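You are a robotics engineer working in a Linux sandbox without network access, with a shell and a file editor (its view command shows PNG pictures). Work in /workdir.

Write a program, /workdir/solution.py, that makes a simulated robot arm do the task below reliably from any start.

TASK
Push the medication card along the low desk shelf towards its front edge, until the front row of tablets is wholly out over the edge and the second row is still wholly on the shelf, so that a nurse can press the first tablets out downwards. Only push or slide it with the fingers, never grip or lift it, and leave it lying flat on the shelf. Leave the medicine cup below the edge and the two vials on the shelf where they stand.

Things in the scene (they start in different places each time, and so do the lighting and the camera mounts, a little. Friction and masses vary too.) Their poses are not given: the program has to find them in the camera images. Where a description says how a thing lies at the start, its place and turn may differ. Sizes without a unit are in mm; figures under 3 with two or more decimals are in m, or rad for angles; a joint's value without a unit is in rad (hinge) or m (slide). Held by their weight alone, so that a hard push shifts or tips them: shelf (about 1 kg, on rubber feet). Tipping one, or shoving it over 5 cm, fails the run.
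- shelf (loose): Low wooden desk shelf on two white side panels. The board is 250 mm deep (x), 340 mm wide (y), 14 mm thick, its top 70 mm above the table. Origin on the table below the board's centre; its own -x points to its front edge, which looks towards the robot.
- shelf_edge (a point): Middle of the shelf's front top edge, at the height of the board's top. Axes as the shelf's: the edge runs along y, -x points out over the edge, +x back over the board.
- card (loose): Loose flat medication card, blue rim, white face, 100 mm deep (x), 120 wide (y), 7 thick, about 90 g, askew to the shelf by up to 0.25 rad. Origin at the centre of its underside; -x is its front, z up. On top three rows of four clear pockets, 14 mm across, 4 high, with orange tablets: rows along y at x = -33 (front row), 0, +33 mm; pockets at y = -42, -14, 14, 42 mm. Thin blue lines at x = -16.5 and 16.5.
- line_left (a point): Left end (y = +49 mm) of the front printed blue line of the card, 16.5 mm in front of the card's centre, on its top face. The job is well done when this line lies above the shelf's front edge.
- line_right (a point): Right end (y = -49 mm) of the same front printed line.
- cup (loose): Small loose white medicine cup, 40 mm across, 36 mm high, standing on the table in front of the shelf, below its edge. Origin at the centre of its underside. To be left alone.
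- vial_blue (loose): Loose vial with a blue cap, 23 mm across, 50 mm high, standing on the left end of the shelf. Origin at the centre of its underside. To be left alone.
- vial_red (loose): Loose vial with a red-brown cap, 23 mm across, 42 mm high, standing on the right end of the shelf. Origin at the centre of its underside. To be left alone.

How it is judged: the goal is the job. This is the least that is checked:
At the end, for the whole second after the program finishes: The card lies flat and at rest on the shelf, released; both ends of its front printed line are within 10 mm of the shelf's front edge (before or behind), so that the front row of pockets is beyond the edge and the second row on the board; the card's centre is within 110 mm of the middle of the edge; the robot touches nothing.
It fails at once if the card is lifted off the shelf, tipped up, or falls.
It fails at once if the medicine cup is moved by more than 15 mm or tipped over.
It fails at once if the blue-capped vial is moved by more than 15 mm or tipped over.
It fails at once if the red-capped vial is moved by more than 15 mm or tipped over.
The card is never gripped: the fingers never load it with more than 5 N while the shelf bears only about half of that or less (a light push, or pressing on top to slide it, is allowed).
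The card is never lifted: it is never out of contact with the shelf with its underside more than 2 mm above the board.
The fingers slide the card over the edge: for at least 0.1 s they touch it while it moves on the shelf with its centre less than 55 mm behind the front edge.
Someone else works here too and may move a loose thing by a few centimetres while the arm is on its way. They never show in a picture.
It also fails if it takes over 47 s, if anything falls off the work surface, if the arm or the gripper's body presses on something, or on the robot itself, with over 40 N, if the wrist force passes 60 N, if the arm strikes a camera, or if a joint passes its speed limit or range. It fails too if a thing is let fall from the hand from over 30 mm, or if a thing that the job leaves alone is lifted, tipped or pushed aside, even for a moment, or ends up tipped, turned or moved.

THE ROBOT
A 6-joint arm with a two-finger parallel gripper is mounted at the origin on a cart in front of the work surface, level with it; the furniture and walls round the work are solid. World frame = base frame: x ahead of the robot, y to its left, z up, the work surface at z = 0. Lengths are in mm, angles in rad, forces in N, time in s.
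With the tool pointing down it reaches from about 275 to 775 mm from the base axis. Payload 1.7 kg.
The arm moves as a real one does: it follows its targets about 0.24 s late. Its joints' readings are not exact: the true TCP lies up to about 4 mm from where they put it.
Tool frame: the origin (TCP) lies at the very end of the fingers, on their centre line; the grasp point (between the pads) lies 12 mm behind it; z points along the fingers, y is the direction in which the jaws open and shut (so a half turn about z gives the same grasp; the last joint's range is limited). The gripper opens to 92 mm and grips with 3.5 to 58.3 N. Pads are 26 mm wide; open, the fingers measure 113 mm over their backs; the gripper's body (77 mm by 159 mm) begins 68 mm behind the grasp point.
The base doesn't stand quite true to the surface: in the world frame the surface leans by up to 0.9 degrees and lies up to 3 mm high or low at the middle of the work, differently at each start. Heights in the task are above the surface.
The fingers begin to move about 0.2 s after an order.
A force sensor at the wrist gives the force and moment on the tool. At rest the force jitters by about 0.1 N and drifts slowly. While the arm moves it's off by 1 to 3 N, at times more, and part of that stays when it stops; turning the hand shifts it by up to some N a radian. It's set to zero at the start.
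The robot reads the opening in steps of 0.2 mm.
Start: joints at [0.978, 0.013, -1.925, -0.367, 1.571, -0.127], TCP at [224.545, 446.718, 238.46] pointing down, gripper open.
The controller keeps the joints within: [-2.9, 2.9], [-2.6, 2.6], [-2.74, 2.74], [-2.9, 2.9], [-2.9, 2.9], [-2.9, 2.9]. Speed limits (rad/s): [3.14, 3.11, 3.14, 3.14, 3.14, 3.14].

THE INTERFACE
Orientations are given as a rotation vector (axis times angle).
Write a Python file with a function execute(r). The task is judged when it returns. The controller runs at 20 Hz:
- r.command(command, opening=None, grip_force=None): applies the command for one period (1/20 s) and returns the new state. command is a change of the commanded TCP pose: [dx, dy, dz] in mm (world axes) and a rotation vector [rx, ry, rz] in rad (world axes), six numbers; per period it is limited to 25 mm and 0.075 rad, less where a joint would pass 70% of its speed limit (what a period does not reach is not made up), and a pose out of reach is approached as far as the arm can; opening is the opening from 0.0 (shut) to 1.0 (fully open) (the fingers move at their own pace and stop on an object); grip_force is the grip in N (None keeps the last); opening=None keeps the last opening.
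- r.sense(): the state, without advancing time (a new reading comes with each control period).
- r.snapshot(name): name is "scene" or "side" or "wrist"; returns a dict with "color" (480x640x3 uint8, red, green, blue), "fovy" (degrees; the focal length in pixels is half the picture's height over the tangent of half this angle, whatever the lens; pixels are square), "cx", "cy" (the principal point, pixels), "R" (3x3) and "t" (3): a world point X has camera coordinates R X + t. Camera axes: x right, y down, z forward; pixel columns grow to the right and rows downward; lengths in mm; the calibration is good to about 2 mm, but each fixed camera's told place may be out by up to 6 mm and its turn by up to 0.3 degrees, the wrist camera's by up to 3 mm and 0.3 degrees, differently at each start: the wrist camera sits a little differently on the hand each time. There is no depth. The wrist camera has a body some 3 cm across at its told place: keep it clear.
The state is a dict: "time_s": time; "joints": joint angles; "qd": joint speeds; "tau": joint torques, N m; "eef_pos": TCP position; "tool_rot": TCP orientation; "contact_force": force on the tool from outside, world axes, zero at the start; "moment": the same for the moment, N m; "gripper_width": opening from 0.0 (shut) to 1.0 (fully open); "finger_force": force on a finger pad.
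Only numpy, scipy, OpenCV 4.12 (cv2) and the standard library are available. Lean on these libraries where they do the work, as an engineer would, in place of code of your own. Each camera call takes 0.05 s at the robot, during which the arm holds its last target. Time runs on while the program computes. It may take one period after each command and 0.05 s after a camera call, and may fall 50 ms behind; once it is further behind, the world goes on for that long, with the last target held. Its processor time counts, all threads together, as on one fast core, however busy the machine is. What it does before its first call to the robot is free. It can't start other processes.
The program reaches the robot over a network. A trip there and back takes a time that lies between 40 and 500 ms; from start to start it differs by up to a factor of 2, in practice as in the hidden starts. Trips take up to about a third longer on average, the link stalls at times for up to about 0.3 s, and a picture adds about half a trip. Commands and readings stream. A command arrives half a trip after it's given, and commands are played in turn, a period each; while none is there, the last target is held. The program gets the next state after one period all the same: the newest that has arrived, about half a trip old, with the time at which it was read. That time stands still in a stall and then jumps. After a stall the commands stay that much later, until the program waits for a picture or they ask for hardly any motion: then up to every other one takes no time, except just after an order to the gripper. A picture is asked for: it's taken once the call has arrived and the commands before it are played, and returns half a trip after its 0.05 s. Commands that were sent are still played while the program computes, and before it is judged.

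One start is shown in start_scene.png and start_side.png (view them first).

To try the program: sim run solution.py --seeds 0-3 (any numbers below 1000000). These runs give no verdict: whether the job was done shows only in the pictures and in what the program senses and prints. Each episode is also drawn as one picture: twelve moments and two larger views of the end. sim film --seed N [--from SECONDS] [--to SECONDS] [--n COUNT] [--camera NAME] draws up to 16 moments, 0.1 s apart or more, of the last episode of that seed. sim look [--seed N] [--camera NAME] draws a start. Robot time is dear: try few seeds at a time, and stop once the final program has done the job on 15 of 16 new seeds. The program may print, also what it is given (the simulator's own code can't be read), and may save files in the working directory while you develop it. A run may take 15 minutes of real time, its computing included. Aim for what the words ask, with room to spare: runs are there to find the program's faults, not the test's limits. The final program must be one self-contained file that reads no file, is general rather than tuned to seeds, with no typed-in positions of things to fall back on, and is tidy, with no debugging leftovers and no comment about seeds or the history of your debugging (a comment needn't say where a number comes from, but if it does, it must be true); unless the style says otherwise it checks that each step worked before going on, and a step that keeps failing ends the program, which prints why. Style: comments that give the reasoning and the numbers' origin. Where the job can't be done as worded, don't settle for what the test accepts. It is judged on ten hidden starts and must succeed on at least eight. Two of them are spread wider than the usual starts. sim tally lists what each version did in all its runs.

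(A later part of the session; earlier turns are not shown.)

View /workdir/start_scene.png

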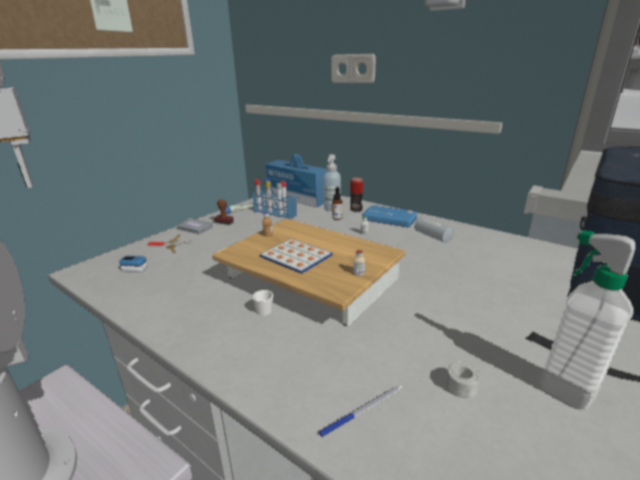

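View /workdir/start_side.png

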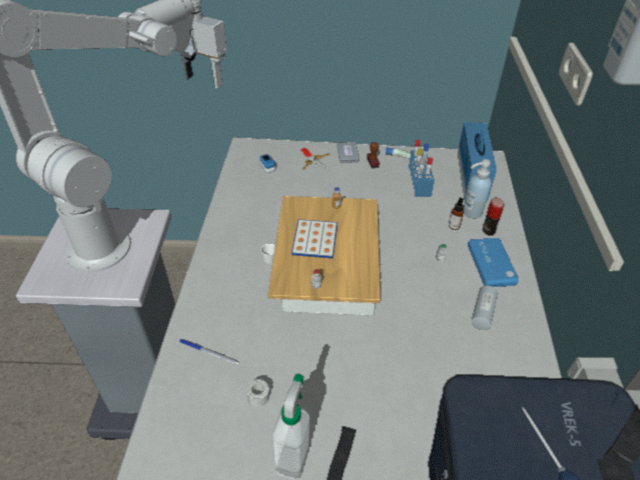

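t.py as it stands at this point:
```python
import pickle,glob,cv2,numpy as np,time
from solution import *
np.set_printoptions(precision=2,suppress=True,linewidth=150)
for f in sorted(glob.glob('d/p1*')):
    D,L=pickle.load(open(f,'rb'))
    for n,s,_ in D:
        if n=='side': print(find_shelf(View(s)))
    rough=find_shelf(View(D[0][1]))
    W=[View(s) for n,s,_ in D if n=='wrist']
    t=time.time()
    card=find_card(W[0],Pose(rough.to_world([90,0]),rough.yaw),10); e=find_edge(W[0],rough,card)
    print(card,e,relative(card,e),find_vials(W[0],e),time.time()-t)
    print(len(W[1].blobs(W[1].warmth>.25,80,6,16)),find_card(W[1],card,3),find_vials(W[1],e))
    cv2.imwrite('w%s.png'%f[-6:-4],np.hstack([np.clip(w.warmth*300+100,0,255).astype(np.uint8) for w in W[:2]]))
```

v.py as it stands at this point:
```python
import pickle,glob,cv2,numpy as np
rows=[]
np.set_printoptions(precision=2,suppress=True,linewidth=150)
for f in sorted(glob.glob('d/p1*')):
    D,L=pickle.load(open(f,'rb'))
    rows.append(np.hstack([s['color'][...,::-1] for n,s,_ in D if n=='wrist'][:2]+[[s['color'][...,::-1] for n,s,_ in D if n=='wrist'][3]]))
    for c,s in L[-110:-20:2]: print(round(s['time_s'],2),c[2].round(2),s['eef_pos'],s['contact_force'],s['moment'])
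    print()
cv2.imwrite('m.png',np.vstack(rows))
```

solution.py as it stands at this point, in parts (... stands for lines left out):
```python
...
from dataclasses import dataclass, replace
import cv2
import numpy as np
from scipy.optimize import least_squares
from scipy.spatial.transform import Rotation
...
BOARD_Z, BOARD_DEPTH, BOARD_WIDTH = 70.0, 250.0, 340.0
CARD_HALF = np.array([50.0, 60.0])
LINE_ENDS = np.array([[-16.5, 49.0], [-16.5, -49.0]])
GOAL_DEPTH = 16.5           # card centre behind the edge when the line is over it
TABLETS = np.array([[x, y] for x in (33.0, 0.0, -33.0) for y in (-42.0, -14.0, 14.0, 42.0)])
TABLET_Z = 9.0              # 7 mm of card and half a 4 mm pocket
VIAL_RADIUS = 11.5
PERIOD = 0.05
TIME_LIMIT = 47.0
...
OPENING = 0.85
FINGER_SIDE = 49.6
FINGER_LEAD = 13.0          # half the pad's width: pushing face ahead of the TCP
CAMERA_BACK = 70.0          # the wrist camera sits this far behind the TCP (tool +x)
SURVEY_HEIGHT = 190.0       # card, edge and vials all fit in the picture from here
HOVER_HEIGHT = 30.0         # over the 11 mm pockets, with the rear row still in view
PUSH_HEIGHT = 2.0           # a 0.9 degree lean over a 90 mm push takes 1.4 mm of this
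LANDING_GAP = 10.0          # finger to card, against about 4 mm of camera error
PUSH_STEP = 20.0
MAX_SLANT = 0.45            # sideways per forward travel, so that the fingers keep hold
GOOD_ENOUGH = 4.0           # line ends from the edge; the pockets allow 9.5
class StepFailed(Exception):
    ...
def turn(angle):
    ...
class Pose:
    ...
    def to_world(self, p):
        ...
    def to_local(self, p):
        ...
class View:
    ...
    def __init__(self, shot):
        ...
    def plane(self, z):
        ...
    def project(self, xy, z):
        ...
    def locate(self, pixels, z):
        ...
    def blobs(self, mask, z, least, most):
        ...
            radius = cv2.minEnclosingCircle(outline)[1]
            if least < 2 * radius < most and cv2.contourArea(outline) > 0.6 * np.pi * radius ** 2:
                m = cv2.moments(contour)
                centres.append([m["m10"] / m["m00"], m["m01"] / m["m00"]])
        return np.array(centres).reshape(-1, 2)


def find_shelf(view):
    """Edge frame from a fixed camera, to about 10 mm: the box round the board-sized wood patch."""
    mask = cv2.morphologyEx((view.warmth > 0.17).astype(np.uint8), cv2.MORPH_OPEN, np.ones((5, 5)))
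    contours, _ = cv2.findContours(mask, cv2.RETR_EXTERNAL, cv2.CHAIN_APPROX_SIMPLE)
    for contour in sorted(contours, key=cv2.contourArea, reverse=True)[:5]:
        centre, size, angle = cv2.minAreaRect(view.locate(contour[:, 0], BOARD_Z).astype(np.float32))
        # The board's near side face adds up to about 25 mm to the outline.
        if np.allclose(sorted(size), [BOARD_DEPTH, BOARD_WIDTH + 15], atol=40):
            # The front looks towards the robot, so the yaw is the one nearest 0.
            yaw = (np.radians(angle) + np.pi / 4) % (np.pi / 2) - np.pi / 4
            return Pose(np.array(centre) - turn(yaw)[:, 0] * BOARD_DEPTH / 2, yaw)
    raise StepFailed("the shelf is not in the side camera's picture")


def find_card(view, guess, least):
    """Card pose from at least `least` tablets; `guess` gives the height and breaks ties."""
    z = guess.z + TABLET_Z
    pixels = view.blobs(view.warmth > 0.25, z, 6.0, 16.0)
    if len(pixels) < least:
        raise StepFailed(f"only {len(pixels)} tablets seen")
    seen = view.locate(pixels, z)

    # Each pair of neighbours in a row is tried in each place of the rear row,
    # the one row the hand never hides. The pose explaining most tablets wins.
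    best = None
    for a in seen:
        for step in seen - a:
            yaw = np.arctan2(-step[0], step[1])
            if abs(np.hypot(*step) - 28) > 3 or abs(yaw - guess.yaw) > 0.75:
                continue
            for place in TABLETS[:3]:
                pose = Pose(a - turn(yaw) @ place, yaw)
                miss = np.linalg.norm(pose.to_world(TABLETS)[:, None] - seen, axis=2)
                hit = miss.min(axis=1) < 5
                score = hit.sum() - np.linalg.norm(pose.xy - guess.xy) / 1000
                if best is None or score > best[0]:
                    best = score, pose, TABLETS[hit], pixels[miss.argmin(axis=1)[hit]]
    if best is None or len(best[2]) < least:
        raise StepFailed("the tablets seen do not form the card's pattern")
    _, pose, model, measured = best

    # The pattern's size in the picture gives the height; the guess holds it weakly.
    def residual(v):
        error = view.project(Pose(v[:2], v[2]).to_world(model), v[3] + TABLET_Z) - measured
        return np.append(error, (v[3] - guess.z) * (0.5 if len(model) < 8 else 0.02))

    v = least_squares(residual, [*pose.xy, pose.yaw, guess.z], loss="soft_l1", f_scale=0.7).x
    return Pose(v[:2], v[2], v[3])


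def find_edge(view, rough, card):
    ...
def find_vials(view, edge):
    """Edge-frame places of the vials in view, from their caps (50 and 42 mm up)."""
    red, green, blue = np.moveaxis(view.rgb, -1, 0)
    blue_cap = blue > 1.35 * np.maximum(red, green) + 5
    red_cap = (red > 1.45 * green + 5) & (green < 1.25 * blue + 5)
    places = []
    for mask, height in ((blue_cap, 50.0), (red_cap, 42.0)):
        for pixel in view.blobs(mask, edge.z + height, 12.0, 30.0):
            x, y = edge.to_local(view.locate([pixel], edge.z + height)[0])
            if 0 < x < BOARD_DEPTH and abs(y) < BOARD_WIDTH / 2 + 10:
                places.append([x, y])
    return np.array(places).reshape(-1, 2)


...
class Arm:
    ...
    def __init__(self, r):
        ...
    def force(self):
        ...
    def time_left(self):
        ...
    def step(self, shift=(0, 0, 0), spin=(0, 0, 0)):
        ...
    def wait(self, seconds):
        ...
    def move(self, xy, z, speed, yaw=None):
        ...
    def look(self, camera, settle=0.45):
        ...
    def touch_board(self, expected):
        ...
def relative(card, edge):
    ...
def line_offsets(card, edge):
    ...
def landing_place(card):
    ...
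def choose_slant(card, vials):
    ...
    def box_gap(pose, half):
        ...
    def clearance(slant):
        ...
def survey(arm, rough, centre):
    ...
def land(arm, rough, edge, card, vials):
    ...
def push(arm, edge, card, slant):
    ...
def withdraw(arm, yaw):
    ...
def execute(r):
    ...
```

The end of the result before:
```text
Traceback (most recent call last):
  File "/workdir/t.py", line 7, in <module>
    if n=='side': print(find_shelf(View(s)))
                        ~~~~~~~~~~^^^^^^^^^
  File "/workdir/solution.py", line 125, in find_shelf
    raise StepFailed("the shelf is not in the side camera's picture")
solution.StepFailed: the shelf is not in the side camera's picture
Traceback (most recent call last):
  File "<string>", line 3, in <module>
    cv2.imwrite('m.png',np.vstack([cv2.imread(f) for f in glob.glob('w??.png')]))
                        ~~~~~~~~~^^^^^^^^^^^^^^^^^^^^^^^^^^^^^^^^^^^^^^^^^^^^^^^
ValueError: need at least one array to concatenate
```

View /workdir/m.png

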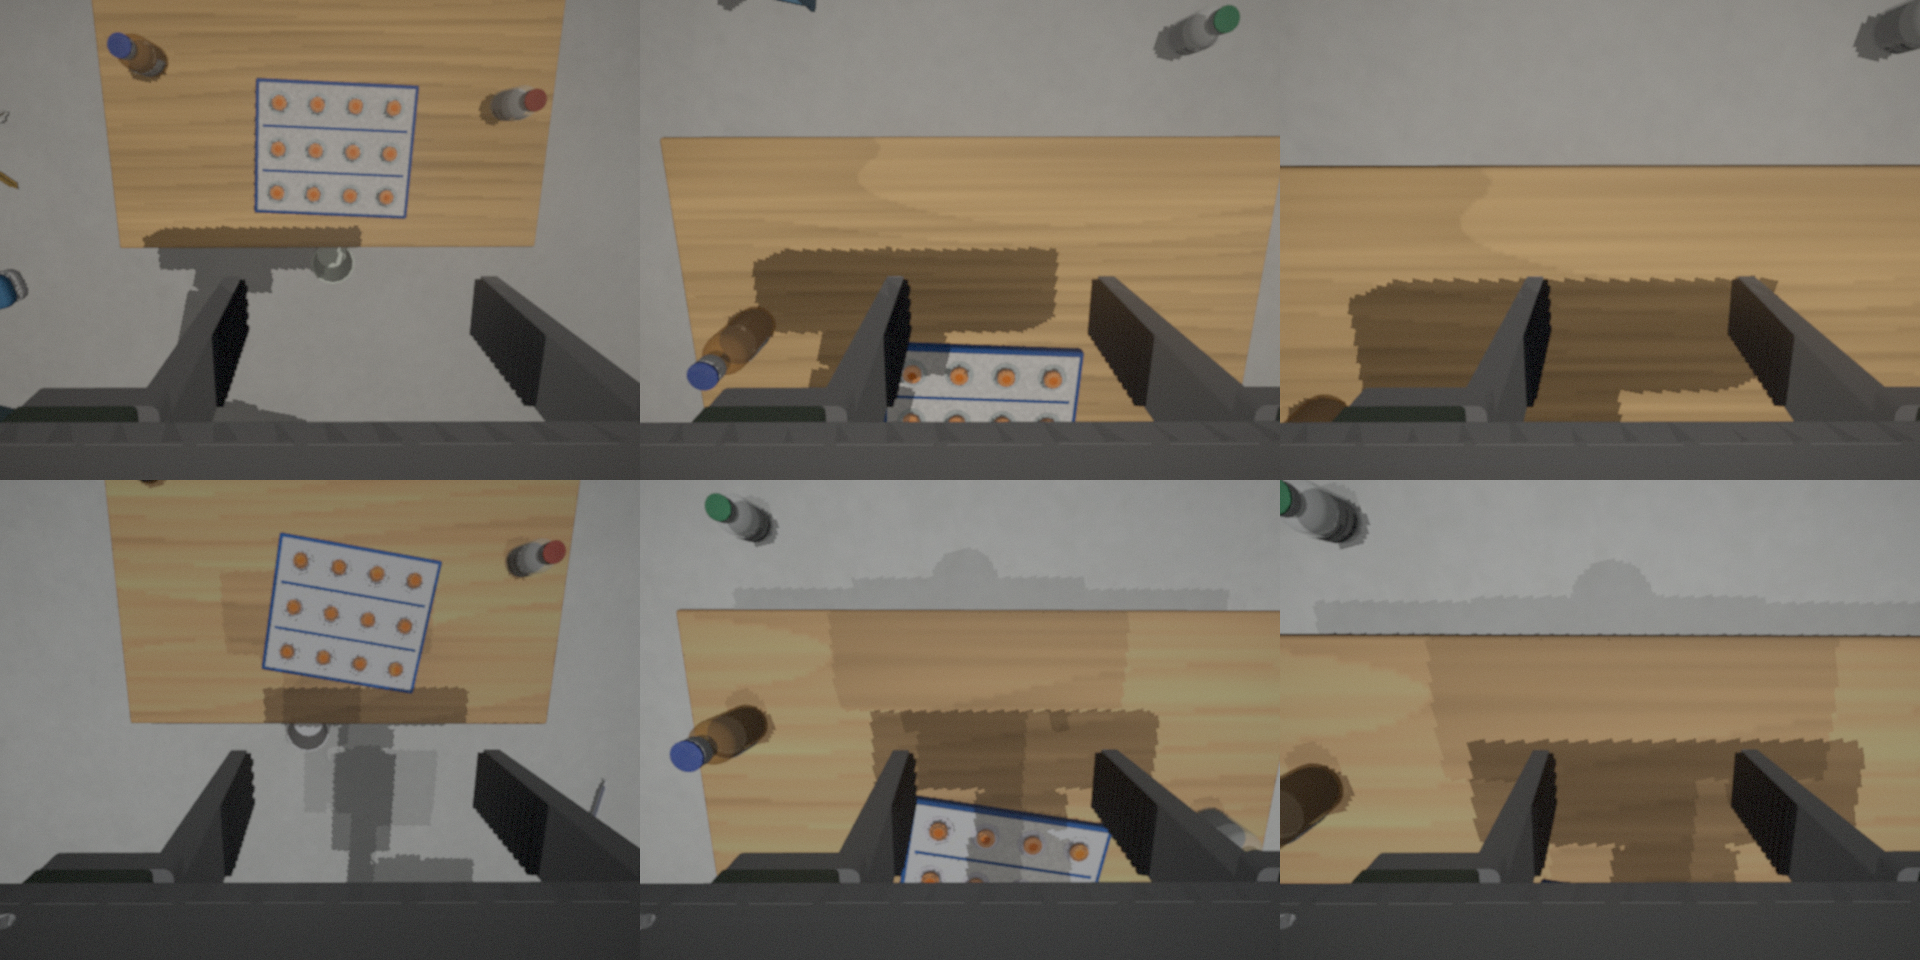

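```bash
cd /workdir; cat > t2.py <<'E'
import pickle,glob,cv2,numpy as np,time
from solution import *
rows=[]
for f in sorted(glob.glob('d/p1*')):
    D,L=pickle.load(open(f,'rb'))
    S=[s for n,s,_ in D if n=='side']
    rows.append(np.hstack([s['color'][...,::-1] for s in S]))
    rows.append(np.hstack([cv2.cvtColor(((View(s).warmth>.17)*255).astype(np.uint8),8) for s in S]))
cv2.imwrite('m.png',np.vstack(rows))
E
python3 t2.py
```

View /workdir/m.png

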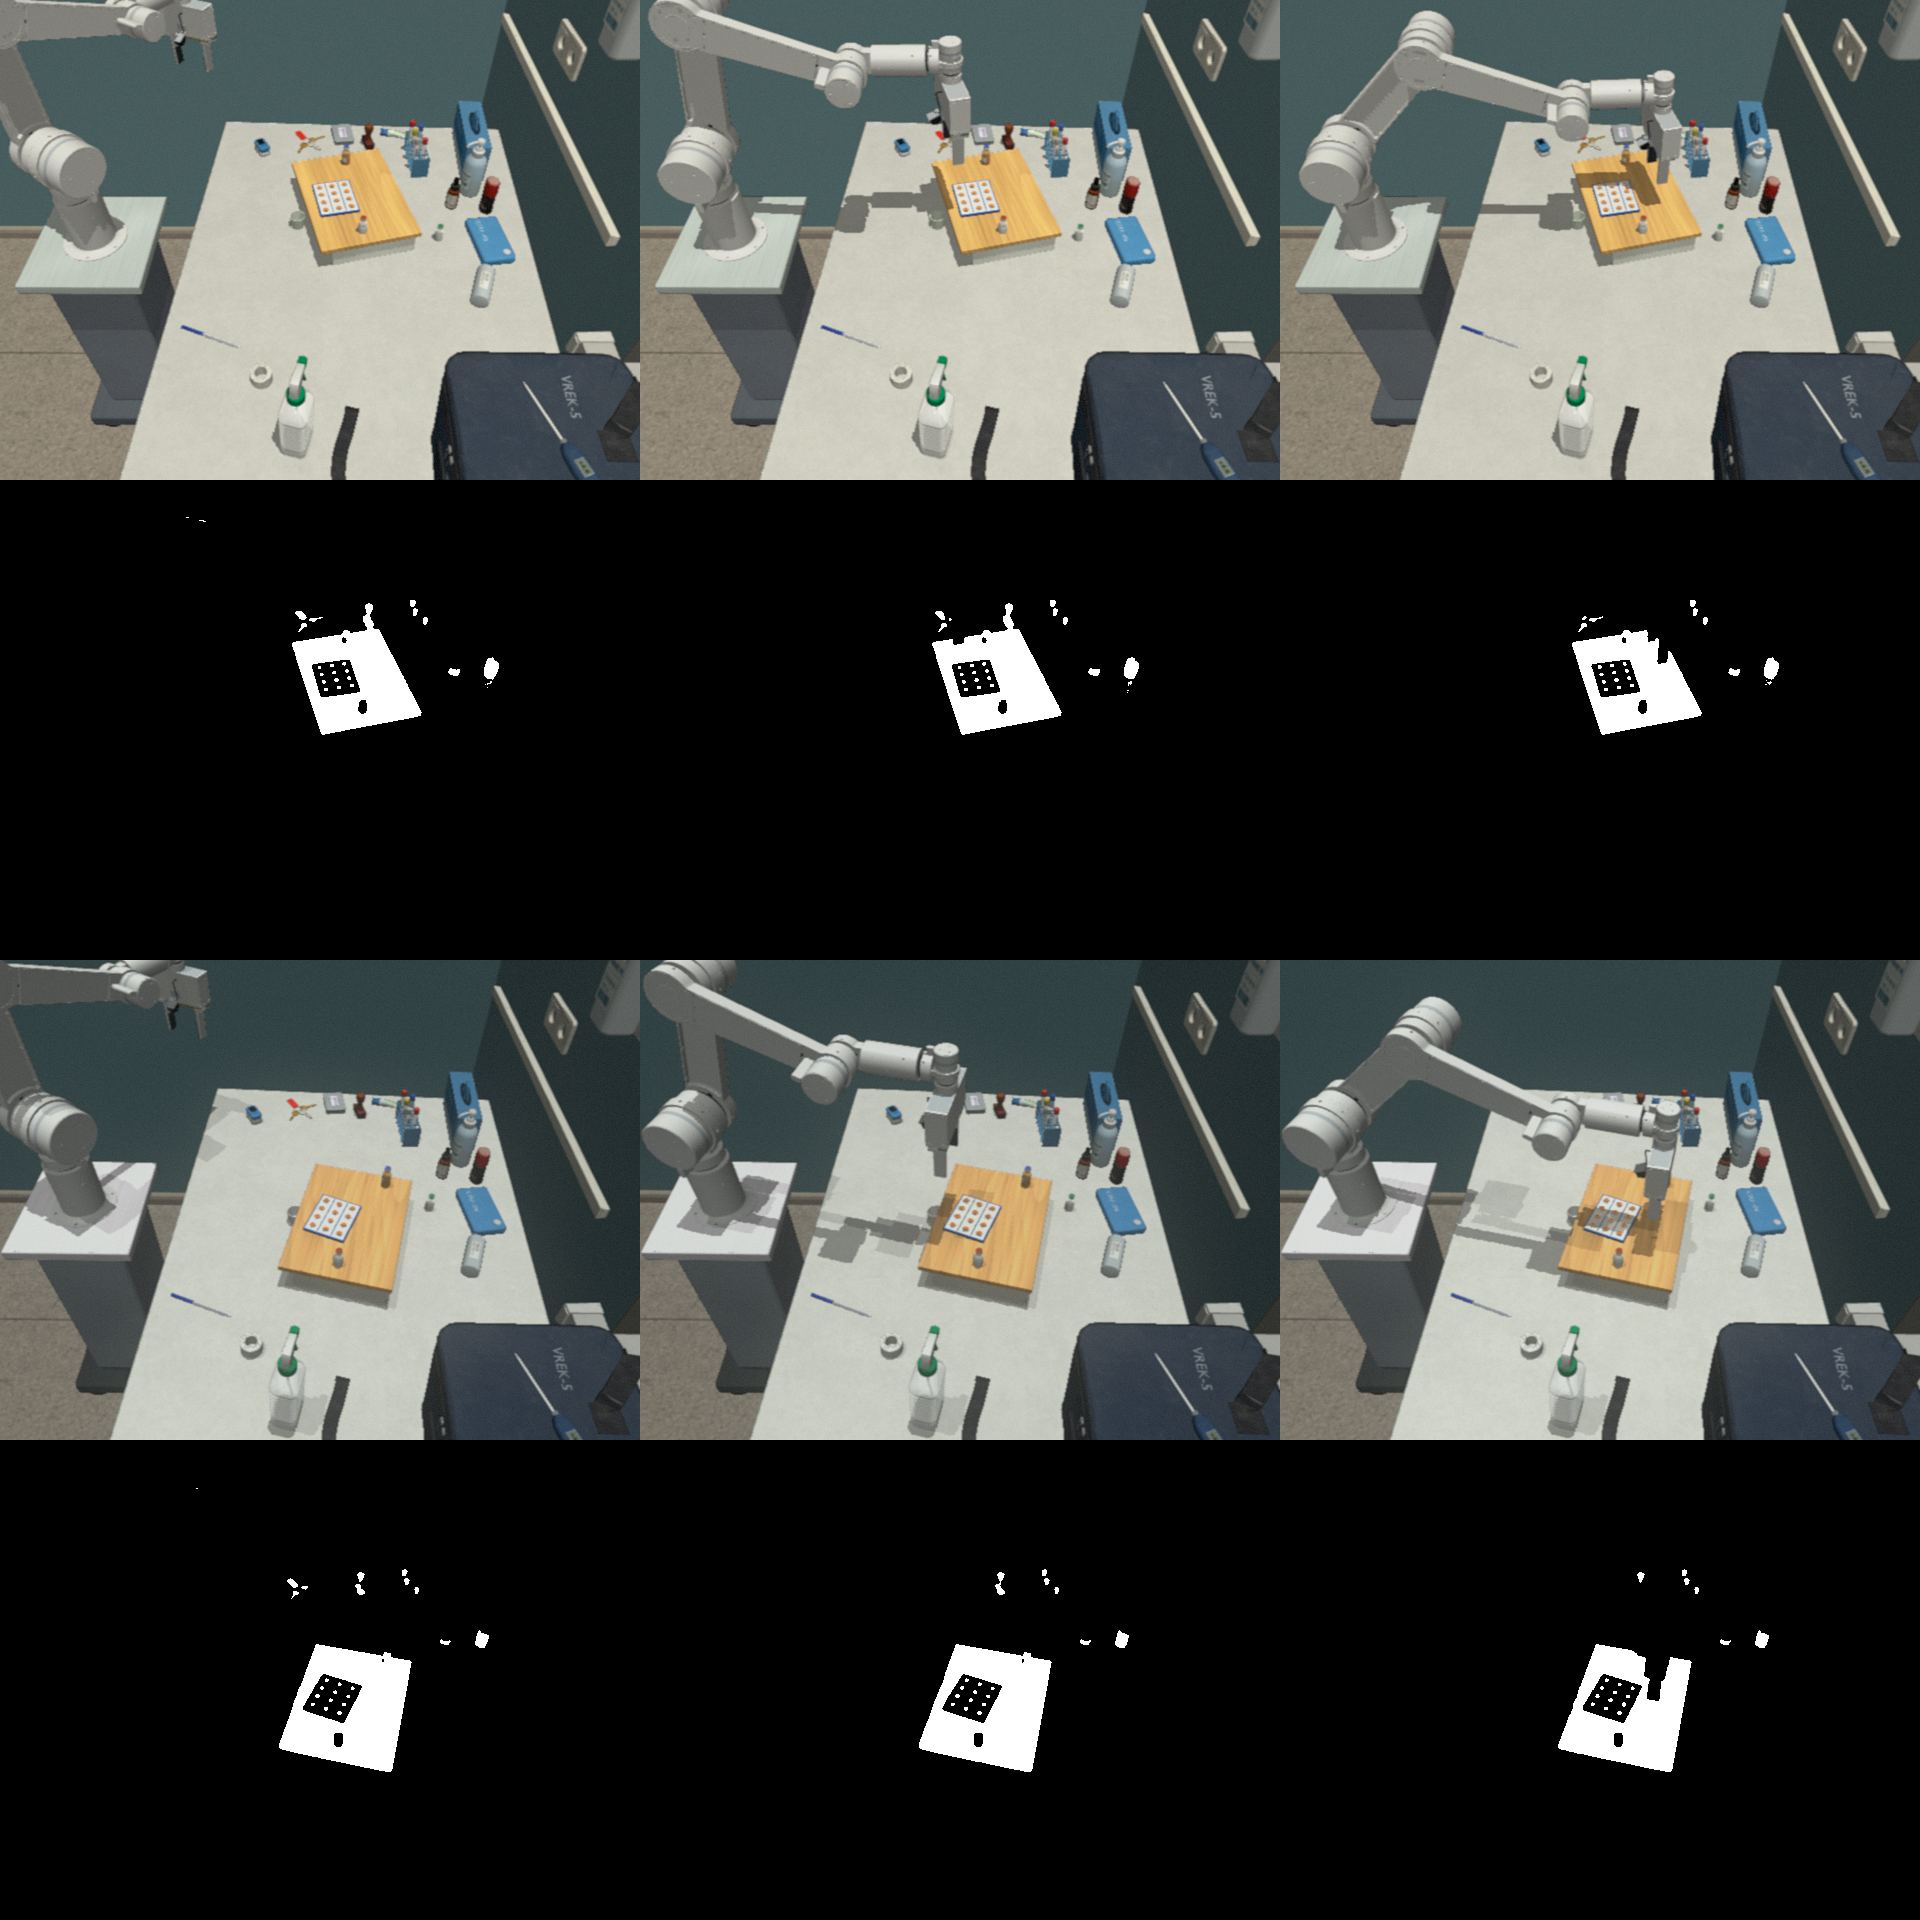

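```bash
cd /workdir; python3 - <<'E'
s=open('solution.py').read()
a=s.index('def find_shelf'); b=s.index('def find_card')
s=s[:a]+'''def find_shelf(view):
    """Edge frame from a fixed camera, to about 10 mm: the board-sized box that best fits the wood."""
    wood = (view.warmth > 0.17).astype(np.float32)

    def best_box(centre, yaw, cell, cells):
        # Plan view turned by `yaw`. Wood in the box counts for it, wood in a rim round
        # it against, so brown clutter beside the board or a hand over it hardly matter.
        corner = centre - turn(yaw) @ np.full(2, cell * cells / 2)
        to_world = np.vstack([np.column_stack([turn(yaw) * cell, corner]), [0, 0, 1]])
        plan = cv2.warpPerspective(wood, view.plane(BOARD_Z) @ to_world, (cells, cells),
                                   flags=cv2.INTER_LINEAR | cv2.WARP_INVERSE_MAP)

        def wood_within(rim):
            # The board's 14 mm side face, seen from about 45 degrees, widens the patch.
            size = [int((s + 2 * rim) / cell / 2) * 2 + 1 for s in (BOARD_DEPTH, BOARD_WIDTH + 14)]
            return cv2.boxFilter(plan, -1, size, normalize=False, borderType=cv2.BORDER_CONSTANT)

        _, score, _, place = cv2.minMaxLoc(2 * wood_within(0) - wood_within(20))
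        return score * cell ** 2 / (BOARD_DEPTH * BOARD_WIDTH), (to_world @ [*place, 1])[:2], yaw

    # First everything the arm can reach ahead of it, with the front towards the robot.
    _, centre, yaw = max((best_box(np.array([600.0, 0.0]), a, 8.0, 130) for a in np.arange(-0.7, 0.71, 0.07)),
                         key=lambda box: box[0])
    cover, centre, yaw = max((best_box(centre, yaw + a, 2.0, 230) for a in np.arange(-0.06, 0.061, 0.01)),
                             key=lambda box: box[0])
    if cover < 0.45:
        raise StepFailed("the shelf is not in the side camera's picture")
    return Pose(centre - turn(yaw)[:, 0] * BOARD_DEPTH / 2, yaw)


'''+s[b:]
open('solution.py','w').write(s)
E
rm -f w??.png; python3 t.py; python3 -c "
import cv2,glob,numpy as np
cv2.imwrite('m.png',np.vstack([cv2.imread(f) for f in glob.glob('w??.png')]))"
```

View /workdir/m.png

```text
Pose(xy=array([542.23,  45.5 ]), yaw=np.float64(0.25000000000000094), z=70.0)
Pose(xy=array([541.93,  46.69]), yaw=np.float64(0.24000000000000093), z=70.0)
Pose(xy=array([540.29,  45.  ]), yaw=np.float64(0.25000000000000094), z=70.0)
Pose(xy=array([615.45,  77.65]), yaw=np.float64(0.2051330976387953), z=np.float64(72.23712846968284)) Pose(xy=array([544.22,  46.01]), yaw=np.float64(0.25275095611976517), z=np.float64(72.23712846968284)) Pose(xy=array([76.88, 12.82]), yaw=np.float64(-0.04761785848096986), z=70.0) [[ 143.48  147.3 ]
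 [ 110.9  -117.12]] 0.1082921028137207
4 Pose(xy=array([615.71,  76.81]), yaw=np.float64(0.20871361280642287), z=np.float64(71.71684153055962)) [[137.77 148.64]]
Pose(xy=array([542.7, -81.3]), yaw=np.float64(-0.2299999999999995), z=70.0)
Pose(xy=array([542.7, -81.3]), yaw=np.float64(-0.2299999999999995), z=70.0)
Pose(xy=array([542.69, -82.05]), yaw=np.float64(-0.23999999999999952), z=70.0)
Pose(xy=array([ 630.09, -100.54]), yaw=np.float64(-0.3970144673797451), z=np.float64(72.70426838244197)) Pose(xy=array([548.01, -82.56]), yaw=np.float64(-0.23351784420332258), z=np.float64(72.70426838244197)) Pose(xy=array([84.01,  1.5 ]), yaw=np.float64(-0.16349662317642252), z=70.0) [[ 125.02 -126.34]] 0.04064512252807617
5 Pose(xy=array([ 630.23, -101.52]), yaw=np.float64(-0.40086617110817396), z=np.float64(72.479919720859)) [[184.66 148.06]]
```

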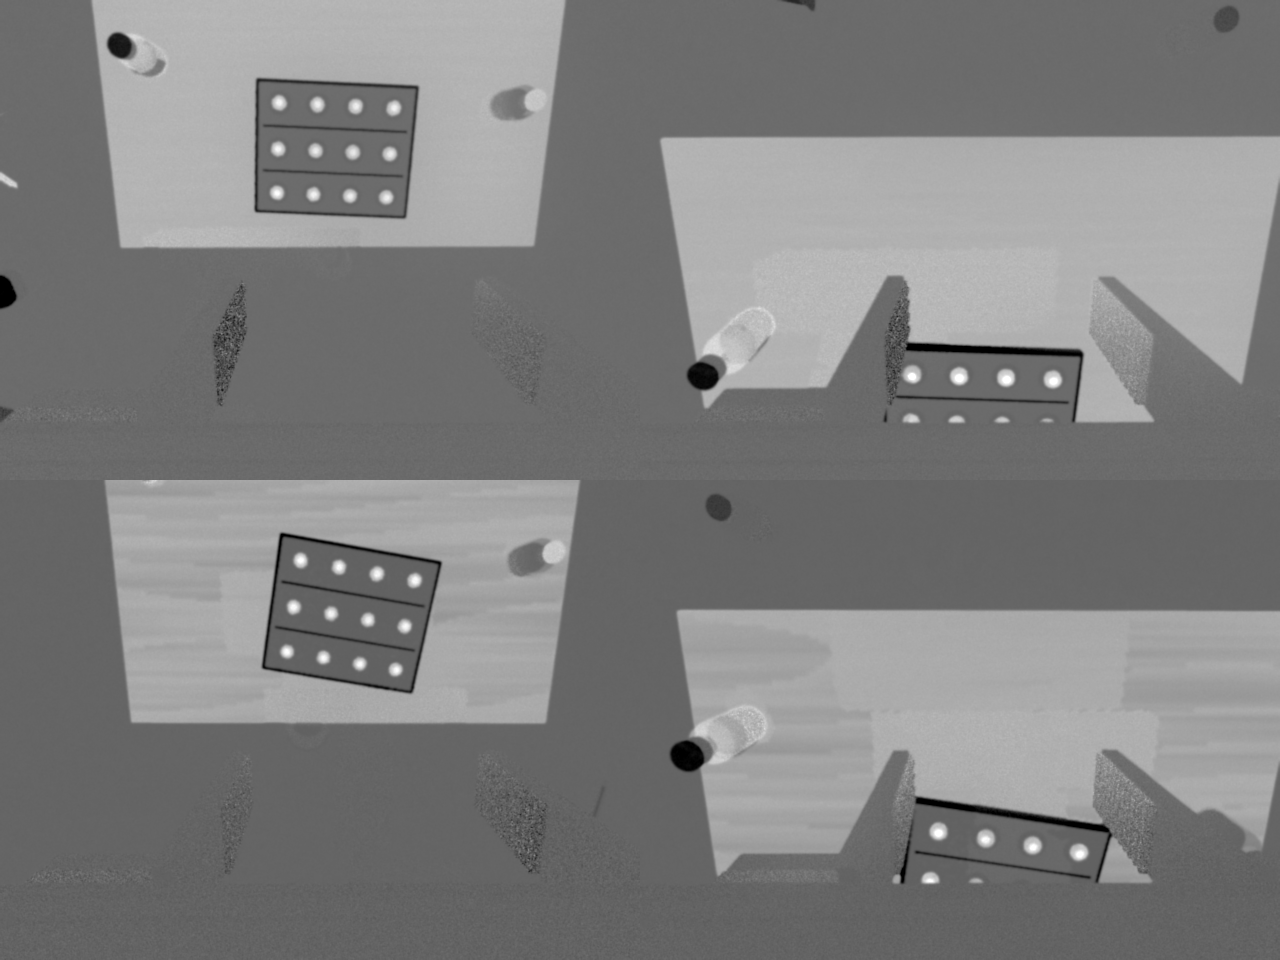

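```bash
cd /workdir; python3 - <<'E'
s=open('solution.py').read()
s=s.replace('from their caps (50 and 42 mm up)."""','from their caps (centres about 5 mm below the tops)."""').replace('((blue_cap, 50.0), (red_cap, 42.0))','((blue_cap, 45.0), (red_cap, 37.0))')
open('solution.py','w').write(s)
E
cat > wrap.txt <<'E'

_execute = execute
def execute(r):
    import pickle, time
    np.set_printoptions(precision=2, suppress=True, legacy='1.25')
    D, L = [], []
    class W:
        def sense(s): return r.sense()
        def command(s, c, o=None):
            st = r.command(c, o); L.append((np.array(c), st)); return st
        def snapshot(s, n):
            x = r.snapshot(n); D.append((n, x, r.sense())); return x
    try: _execute(W())
    finally: pickle.dump((D, L), open('d/r_%d.pkl' % int(time.time()*1000), 'wb'))
E
cat solution.py wrap.txt > rec.py; sim run rec.py --seeds 4-5
```

```text
seed 4: ran (20.12 s)
  peaks (forces smoothed over 0.04 s; joint_speed as a share of its limit): {'wrist_N': 9.92, 'joint_speed': 0.35}
  printed:
    3.3 s: line ends [75.4 59.4] mm behind the edge Pose(xy=array([548.28, -82.63]), yaw=-0.23402829742511486, z=72.90779965961897) Pose(xy=array([83.68,  1.71]), yaw=-0.16324851372276292, z=70.0) [[ 125.1  -128.16]]
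    board felt at 74.7 mm, seen at 72.6 mm
       67.6 mm to go, -0.163 rad askew [84.06  0.22] [164.79  -7.47] 74.60537402324161 [-6.61  3.91  6.99] 72.64839566661654 9.5
       60.2 mm to go, -0.017 rad askew [76.7  -0.26] [138.79   0.67] 77.26601375290093 [0.55 2.78 0.14] 72.4043100672653 11.3333
       41.3 mm to go, +0.006 rad askew [57.75 -0.39] [118.79   1.53] 77.2453999559251 [0.76 2.91 0.05] 72.38109213716318 12.775
       21.3 mm to go, +0.007 rad askew [37.77  0.01] [98.79  1.24] 77.27891230387394 [0.93 2.73 0.67] 72.48312311921596 14.2083
        5.0 mm to go, +0.005 rad askew [21.47 -1.  ] [82.53  0.88] 77.19029970256962 [ 0.7   2.86 -0.1 ] 72.54331336215611 15.4917
       -0.0 mm to go, +0.007 rad askew [16.45 -1.27] [77.55  0.63] 77.22729713670819 [ 0.37  2.61 -0.04] 72.5962907611396 16.4667
    18.8 s: line ends [-0.1  0.3] mm behind the edge Pose(xy=array([548.6 , -79.35]), yaw=-0.23442646027344377, z=73.17926384612903) Pose(xy=array([16.58, -2.76]), yaw=0.00392078667589435, z=70.0) [[ 126.7  -131.29]]
    done: the front row is over the edge, the second on the shelf
seed 5: ran (19.47 s)
  peaks (forces smoothed over 0.04 s; joint_speed as a share of its limit): {'wrist_N': 9.93, 'joint_speed': 0.33}
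  printed:
    3.3 s: line ends [65.2 42.7] mm behind the edge Pose(xy=array([592.03, -47.62]), yaw=-0.12052067042115293, z=69.58181309579744) Pose(xy=array([70.01, -0.63]), yaw=-0.2316909014792332, z=70.0) [[  70.17  154.82]
     [ 124.5  -127.42]]
    board felt at 72.1 mm, seen at 67.4 mm
       52.1 mm to go, -0.206 rad askew [68.61 -2.34] [152.43 -12.25] 72.03483937974987 [-5.04  0.19  7.08] 67.39991431640013 8.8833
       45.3 mm to go, -0.079 rad askew [61.78 -2.18] [126.43  -3.25] 74.63246676769052 [ 2.42 -0.76  0.07] 68.42832528606309 10.775
       30.2 mm to go, +0.011 rad askew [46.72 -2.51] [106.43   0.68] 74.6554288505003 [ 2.27 -0.63  0.13] 69.42408637862415 12.3
       10.1 mm to go, +0.012 rad askew [26.56 -1.85] [86.43  0.12] 74.5637099229447 [ 2.42 -0.64 -0.12] 69.31407841131517 13.725
        4.8 mm to go, +0.012 rad askew [21.27 -2.84] [81.37 -0.49] 74.59316974725976 [ 2.38 -0.75 -0.06] 69.00674204648786 14.7167
       -0.0 mm to go, +0.011 rad askew [16.47 -3.4 ] [76.6  -1.07] 74.55526903399465 [ 2.36 -0.74 -0.24] 69.00207366873936 15.7083
    18.1 s: line ends [0.6 0.7] mm behind the edge Pose(xy=array([591.77, -47.77]), yaw=-0.12276645002535043, z=69.59106425131056) Pose(xy=array([17.17, -1.75]), yaw=0.0010909174846436276, z=70.0) [[  71.97  155.19]
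     [ 126.07 -127.1 ]]
    done: the front row is over the edge, the second on the shelf
seed 4 drawn, picture: /workdir/pics/film_5_4.png
seed 5 drawn, picture: /workdir/pics/film_5_5.png
2 run
```

View /workdir/pics/film_5_5.png

```bash
cd /workdir; cat > v.py <<'E'
import pickle,glob,cv2,numpy as np,sys
f=sorted(glob.glob('d/r_*'))[int(sys.argv[1])]
D,L=pickle.load(open(f,'rb'))
I=[s['color'][...,::-1] for n,s,_ in D if n=='wrist']
while len(I)%3: I.append(I[0]*0)
cv2.imwrite('m.png',np.vstack([np.hstack(I[i:i+3]) for i in range(0,len(I),3)]))
np.set_printoptions(precision=2,suppress=True,linewidth=150)
if len(sys.argv)>2:
  for c,s in L:
    if float(sys.argv[2])<s['time_s']<float(sys.argv[3]): print(round(s['time_s'],2),c[:3],s['eef_pos'],s['contact_force'])
E
python3 v.py -1 6.5 11
```

View /workdir/m.png

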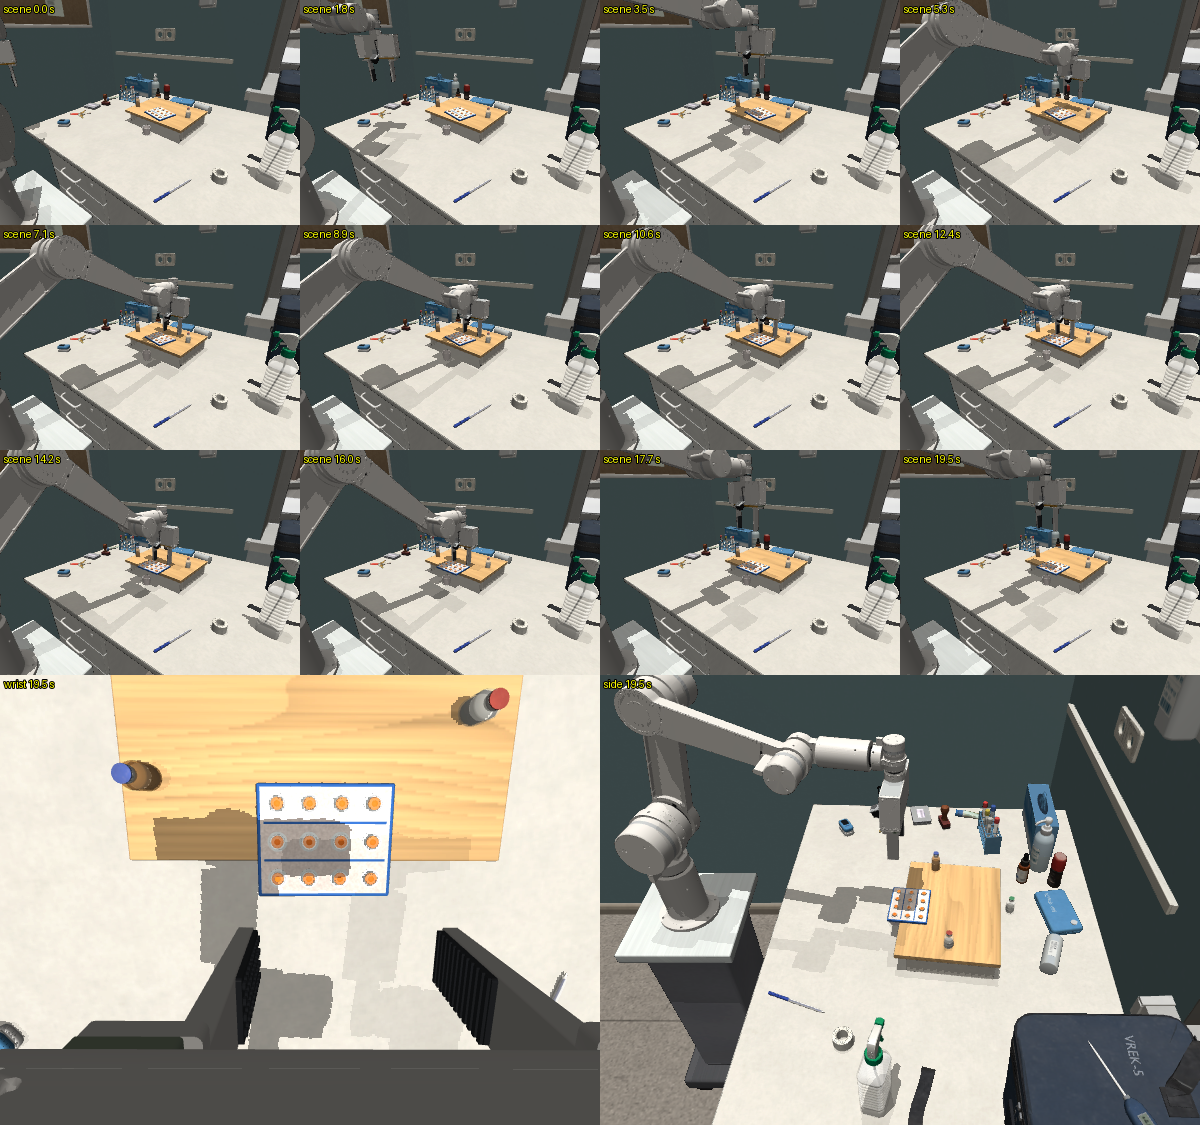

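```text
6.55 [ 0.   0.  -2.3] [742.25 -78.15  98.01] [ 2.12 -0.89 -0.04]
6.59 [ 0.    0.   -1.79] [742.25 -78.16  96.71] [ 1.95 -0.37  0.29]
6.65 [ 0.    0.   -1.13] [742.18 -78.14  94.38] [ 2.99 -0.35  0.66]
6.69 [ 0.    0.   -0.39] [742.09 -78.13  92.4 ] [ 1.91 -0.05  0.74]
6.75 [0 0 0] [741.98 -78.13  89.57] [ 2.19 -1.9   0.25]
6.8 [0 0 0] [741.85 -78.08  87.24] [ 1.79 -1.09 -0.2 ]
6.85 [0 0 0] [741.75 -78.05  85.2 ] [ 2.65 -0.28 -0.93]
6.9 [0 0 0] [741.72 -78.05  83.65] [ 2.06 -0.54 -0.82]
6.93 [0 0 0] [741.73 -78.07  82.92] [ 2.03 -0.59 -0.6 ]
6.98 [0 0 0] [741.78 -78.04  82.19] [ 2.06 -0.61 -0.35]
7.05 [ 0.   0.  -0.5] [741.9  -78.11  81.74] [ 2.01 -0.71 -0.1 ]
7.1 [ 0.   0.  -0.5] [742.01 -78.12  81.66] [ 1.95 -0.74 -0.04]
7.14 [ 0.   0.  -0.5] [742.05 -78.12  81.54] [ 1.89 -0.74 -0.11]
7.19 [ 0.   0.  -0.5] [742.1  -78.14  81.48] [ 1.95 -0.66  0.18]
7.24 [ 0.   0.  -0.5] [742.15 -78.12  81.35] [ 1.94 -0.71  0.07]
7.29 [ 0.   0.  -0.5] [742.14 -78.17  81.08] [ 1.99 -0.92  0.09]
7.35 [ 0.   0.  -0.5] [742.12 -78.15  80.59] [ 1.98 -0.71  0.15]
7.4 [ 0.   0.  -0.5] [742.07 -78.12  80.09] [ 2.18 -1.41  0.23]
7.45 [ 0.   0.  -0.5] [742.04 -78.1   79.57] [ 1.92 -1.08  0.02]
7.49 [ 0.   0.  -0.5] [742.04 -78.09  79.19] [ 2.5  -0.55  0.02]
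7.54 [ 0.   0.  -0.5] [741.99 -78.12  78.63] [ 1.75 -0.79  0.22]
7.6 [ 0.   0.  -0.5] [742.01 -78.12  78.07] [ 2.06 -0.81 -0.19]
7.65 [ 0.   0.  -0.5] [742.01 -78.15  77.59] [ 2.08 -0.72 -0.04]
7.7 [ 0.   0.  -0.5] [742.01 -78.09  77.08] [ 2.05 -1.03 -0.02]
7.75 [ 0.   0.  -0.5] [742.03 -78.07  76.61] [ 2.03 -0.57 -0.14]
7.8 [ 0.   0.  -0.5] [742.03 -78.11  76.12] [ 1.98 -0.6   0.31]
7.84 [ 0.   0.  -0.5] [742.02 -78.1   75.7 ] [ 1.83 -0.96 -0.16]
7.88 [ 0.   0.  -0.5] [742.02 -78.14  75.38] [ 2.07 -1.12 -0.04]
7.93 [ 0.    0.   -0.12] [742.   -78.12  74.76] [ 2.27 -0.87 -0.14]
8.0 [ 0.    0.   -0.12] [742.02 -78.1   74.12] [ 2.33 -0.54 -0.23]
8.04 [ 0.    0.   -0.12] [742.01 -78.1   73.68] [ 2.34 -0.27  0.05]
8.09 [ 0.    0.   -0.12] [742.01 -78.12  73.21] [ 2.36 -0.79  0.25]
8.1 [ 0.    0.   -0.12] [742.   -78.11  73.13] [ 2.07 -0.55  0.12]
8.1 [ 0.    0.   -0.12] [742.   -78.11  73.13] [ 2.07 -0.55  0.12]
8.24 [ 0.    0.   -0.12] [741.98 -78.09  72.11] [ 1.67 -0.55  1.06]
8.29 [ 0.    0.   -0.12] [742.05 -78.11  72.08] [-0.4  -0.29  2.71]
8.34 [ 0.    0.   -0.12] [742.09 -78.15  72.09] [ 0.09 -0.31  1.99]
8.39 [0.   0.   0.19] [742.14 -78.13  72.09] [-1.06 -0.31  3.16]
8.45 [0.   0.   0.53] [742.18 -78.15  72.04] [-2.83 -0.09  5.28]
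8.49 [0.   0.   0.76] [742.23 -78.17  72.06] [-3.49 -0.    5.31]
8.53 [0.   0.   0.85] [742.26 -78.15  72.04] [-5.03  0.15  6.94]
8.6 [0.   0.   0.76] [742.27 -78.14  72.02] [-5.08  0.26  6.95]
8.64 [0.   0.   0.53] [742.26 -78.15  72.02] [-5.01  0.16  6.95]
8.7 [0.   0.   0.19] [742.27 -78.15  72.02] [-4.93  0.26  6.97]
8.93 [-0.29  0.04  0.  ] [742.24 -78.15  72.01] [-3.61 -0.09  7.43]
8.98 [-0.83  0.1   0.  ] [742.24 -78.1   72.02] [-2.93 -0.17  7.52]
9.03 [-1.19  0.14  0.  ] [742.21 -78.13  72.  ] [-2.39 -0.18  7.71]
9.06 [-1.33  0.16  0.  ] [742.22 -78.12  71.99] [-2.27 -0.17  7.69]
9.13 [-1.19  0.14  0.  ] [742.2  -78.15  72.04] [-1.02 -0.1   5.88]
9.18 [-0.83  0.1   0.  ] [742.05 -78.13  72.06] [ 5.76 -0.96  4.01]
9.22 [-0.29  0.04  0.  ] [741.62 -78.03  72.06] [ 5.62 -1.28  3.83]
9.28 [-0.14  0.09  0.  ] [740.55 -77.83  72.09] [ 5.04 -1.53  3.32]
9.28 [-0.42  0.26  0.  ] [740.35 -77.83  72.09] [ 4.57 -1.35  3.16]
9.28 [-0.69  0.42  0.  ] [740.35 -77.83  72.09] [ 4.57 -1.35  3.16]
9.42 [-0.94  0.57  0.  ] [737.11 -77.18  72.12] [ 2.8  -0.4   0.84]
9.47 [-1.16  0.7   0.  ] [736.15 -76.97  72.13] [ 1.89 -0.96  0.18]
9.52 [-1.34  0.81  0.  ] [735.77 -76.91  72.28] [ 2.04 -0.95 -0.11]
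9.57 [-1.48  0.9   0.  ] [735.56 -76.87  72.6 ] [ 1.96 -0.9  -0.05]
9.62 [-1.58  0.95  0.  ] [735.49 -76.87  72.99] [ 2.34 -0.69  0.16]
9.68 [-1.63  0.98  0.  ] [735.35 -76.84  73.42] [ 2.45 -0.64  0.39]
9.73 [-1.63  0.98  0.  ] [734.85 -76.71  73.72] [ 2.66 -0.59  0.23]
9.77 [-1.58  0.95  0.  ] [734.4  -76.66  73.84] [ 2.57 -1.22  0.37]
9.82 [-1.48  0.9   0.  ] [733.37 -76.45  74.  ] [ 1.95 -0.76  0.09]
9.88 [-1.34  0.81  0.  ] [732.08 -76.19  74.09] [ 1.73 -0.5   0.22]
9.93 [-1.16  0.7   0.  ] [730.81 -75.99  74.21] [ 2.1  -0.41 -0.08]
9.97 [-0.94  0.57  0.  ] [729.68 -75.61  74.3 ] [ 2.13 -0.73  0.32]
10.03 [-0.69  0.42  0.  ] [728.28 -74.74  74.39] [ 1.78 -0.8   0.27]
10.07 [-0.42  0.26  0.  ] [726.86 -73.55  74.45] [ 2.04 -1.07  0.1 ]
10.13 [-0.14  0.09  0.  ] [725.2  -72.04  74.5 ] [ 2.63 -0.3   0.22]
10.18 [0 0 0] [724.01 -71.02  74.5 ] [ 1.97 -0.54  0.48]
10.22 [0 0 0] [722.71 -69.91  74.57] [ 2.48 -0.8  -0.58]
10.28 [0 0 0] [721.49 -68.93  74.61] [ 2.07 -1.19 -0.82]
10.33 [0 0 0] [720.27 -67.98  74.64] [ 2.04 -0.64  0.3 ]
10.37 [0 0 0] [719.7  -67.58  74.67] [ 1.87 -0.83  0.04]
10.43 [0 0 0] [718.78 -66.91  74.66] [ 1.91 -0.19 -0.13]
10.47 [0 0 0] [718.48 -66.7   74.68] [ 2.22 -0.24 -0.26]
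10.53 [0 0 0] [718.09 -66.4   74.67] [ 1.97 -0.52  0.02]
10.57 [0 0 0] [717.88 -66.24  74.66] [ 2.18 -0.61 -0.21]
10.82 [-0.17  0.05  0.  ] [717.48 -65.98  74.65] [ 2.36 -0.65  0.17]
10.88 [-0.49  0.16  0.  ] [717.44 -65.95  74.63] [ 2.29 -0.64  0.17]
10.93 [-0.8   0.26  0.  ] [717.39 -65.93  74.6 ] [ 2.26 -0.7   0.27]
10.98 [-1.08  0.35  0.  ] [717.37 -65.93  74.64] [ 2.39 -0.6   0.38]
```

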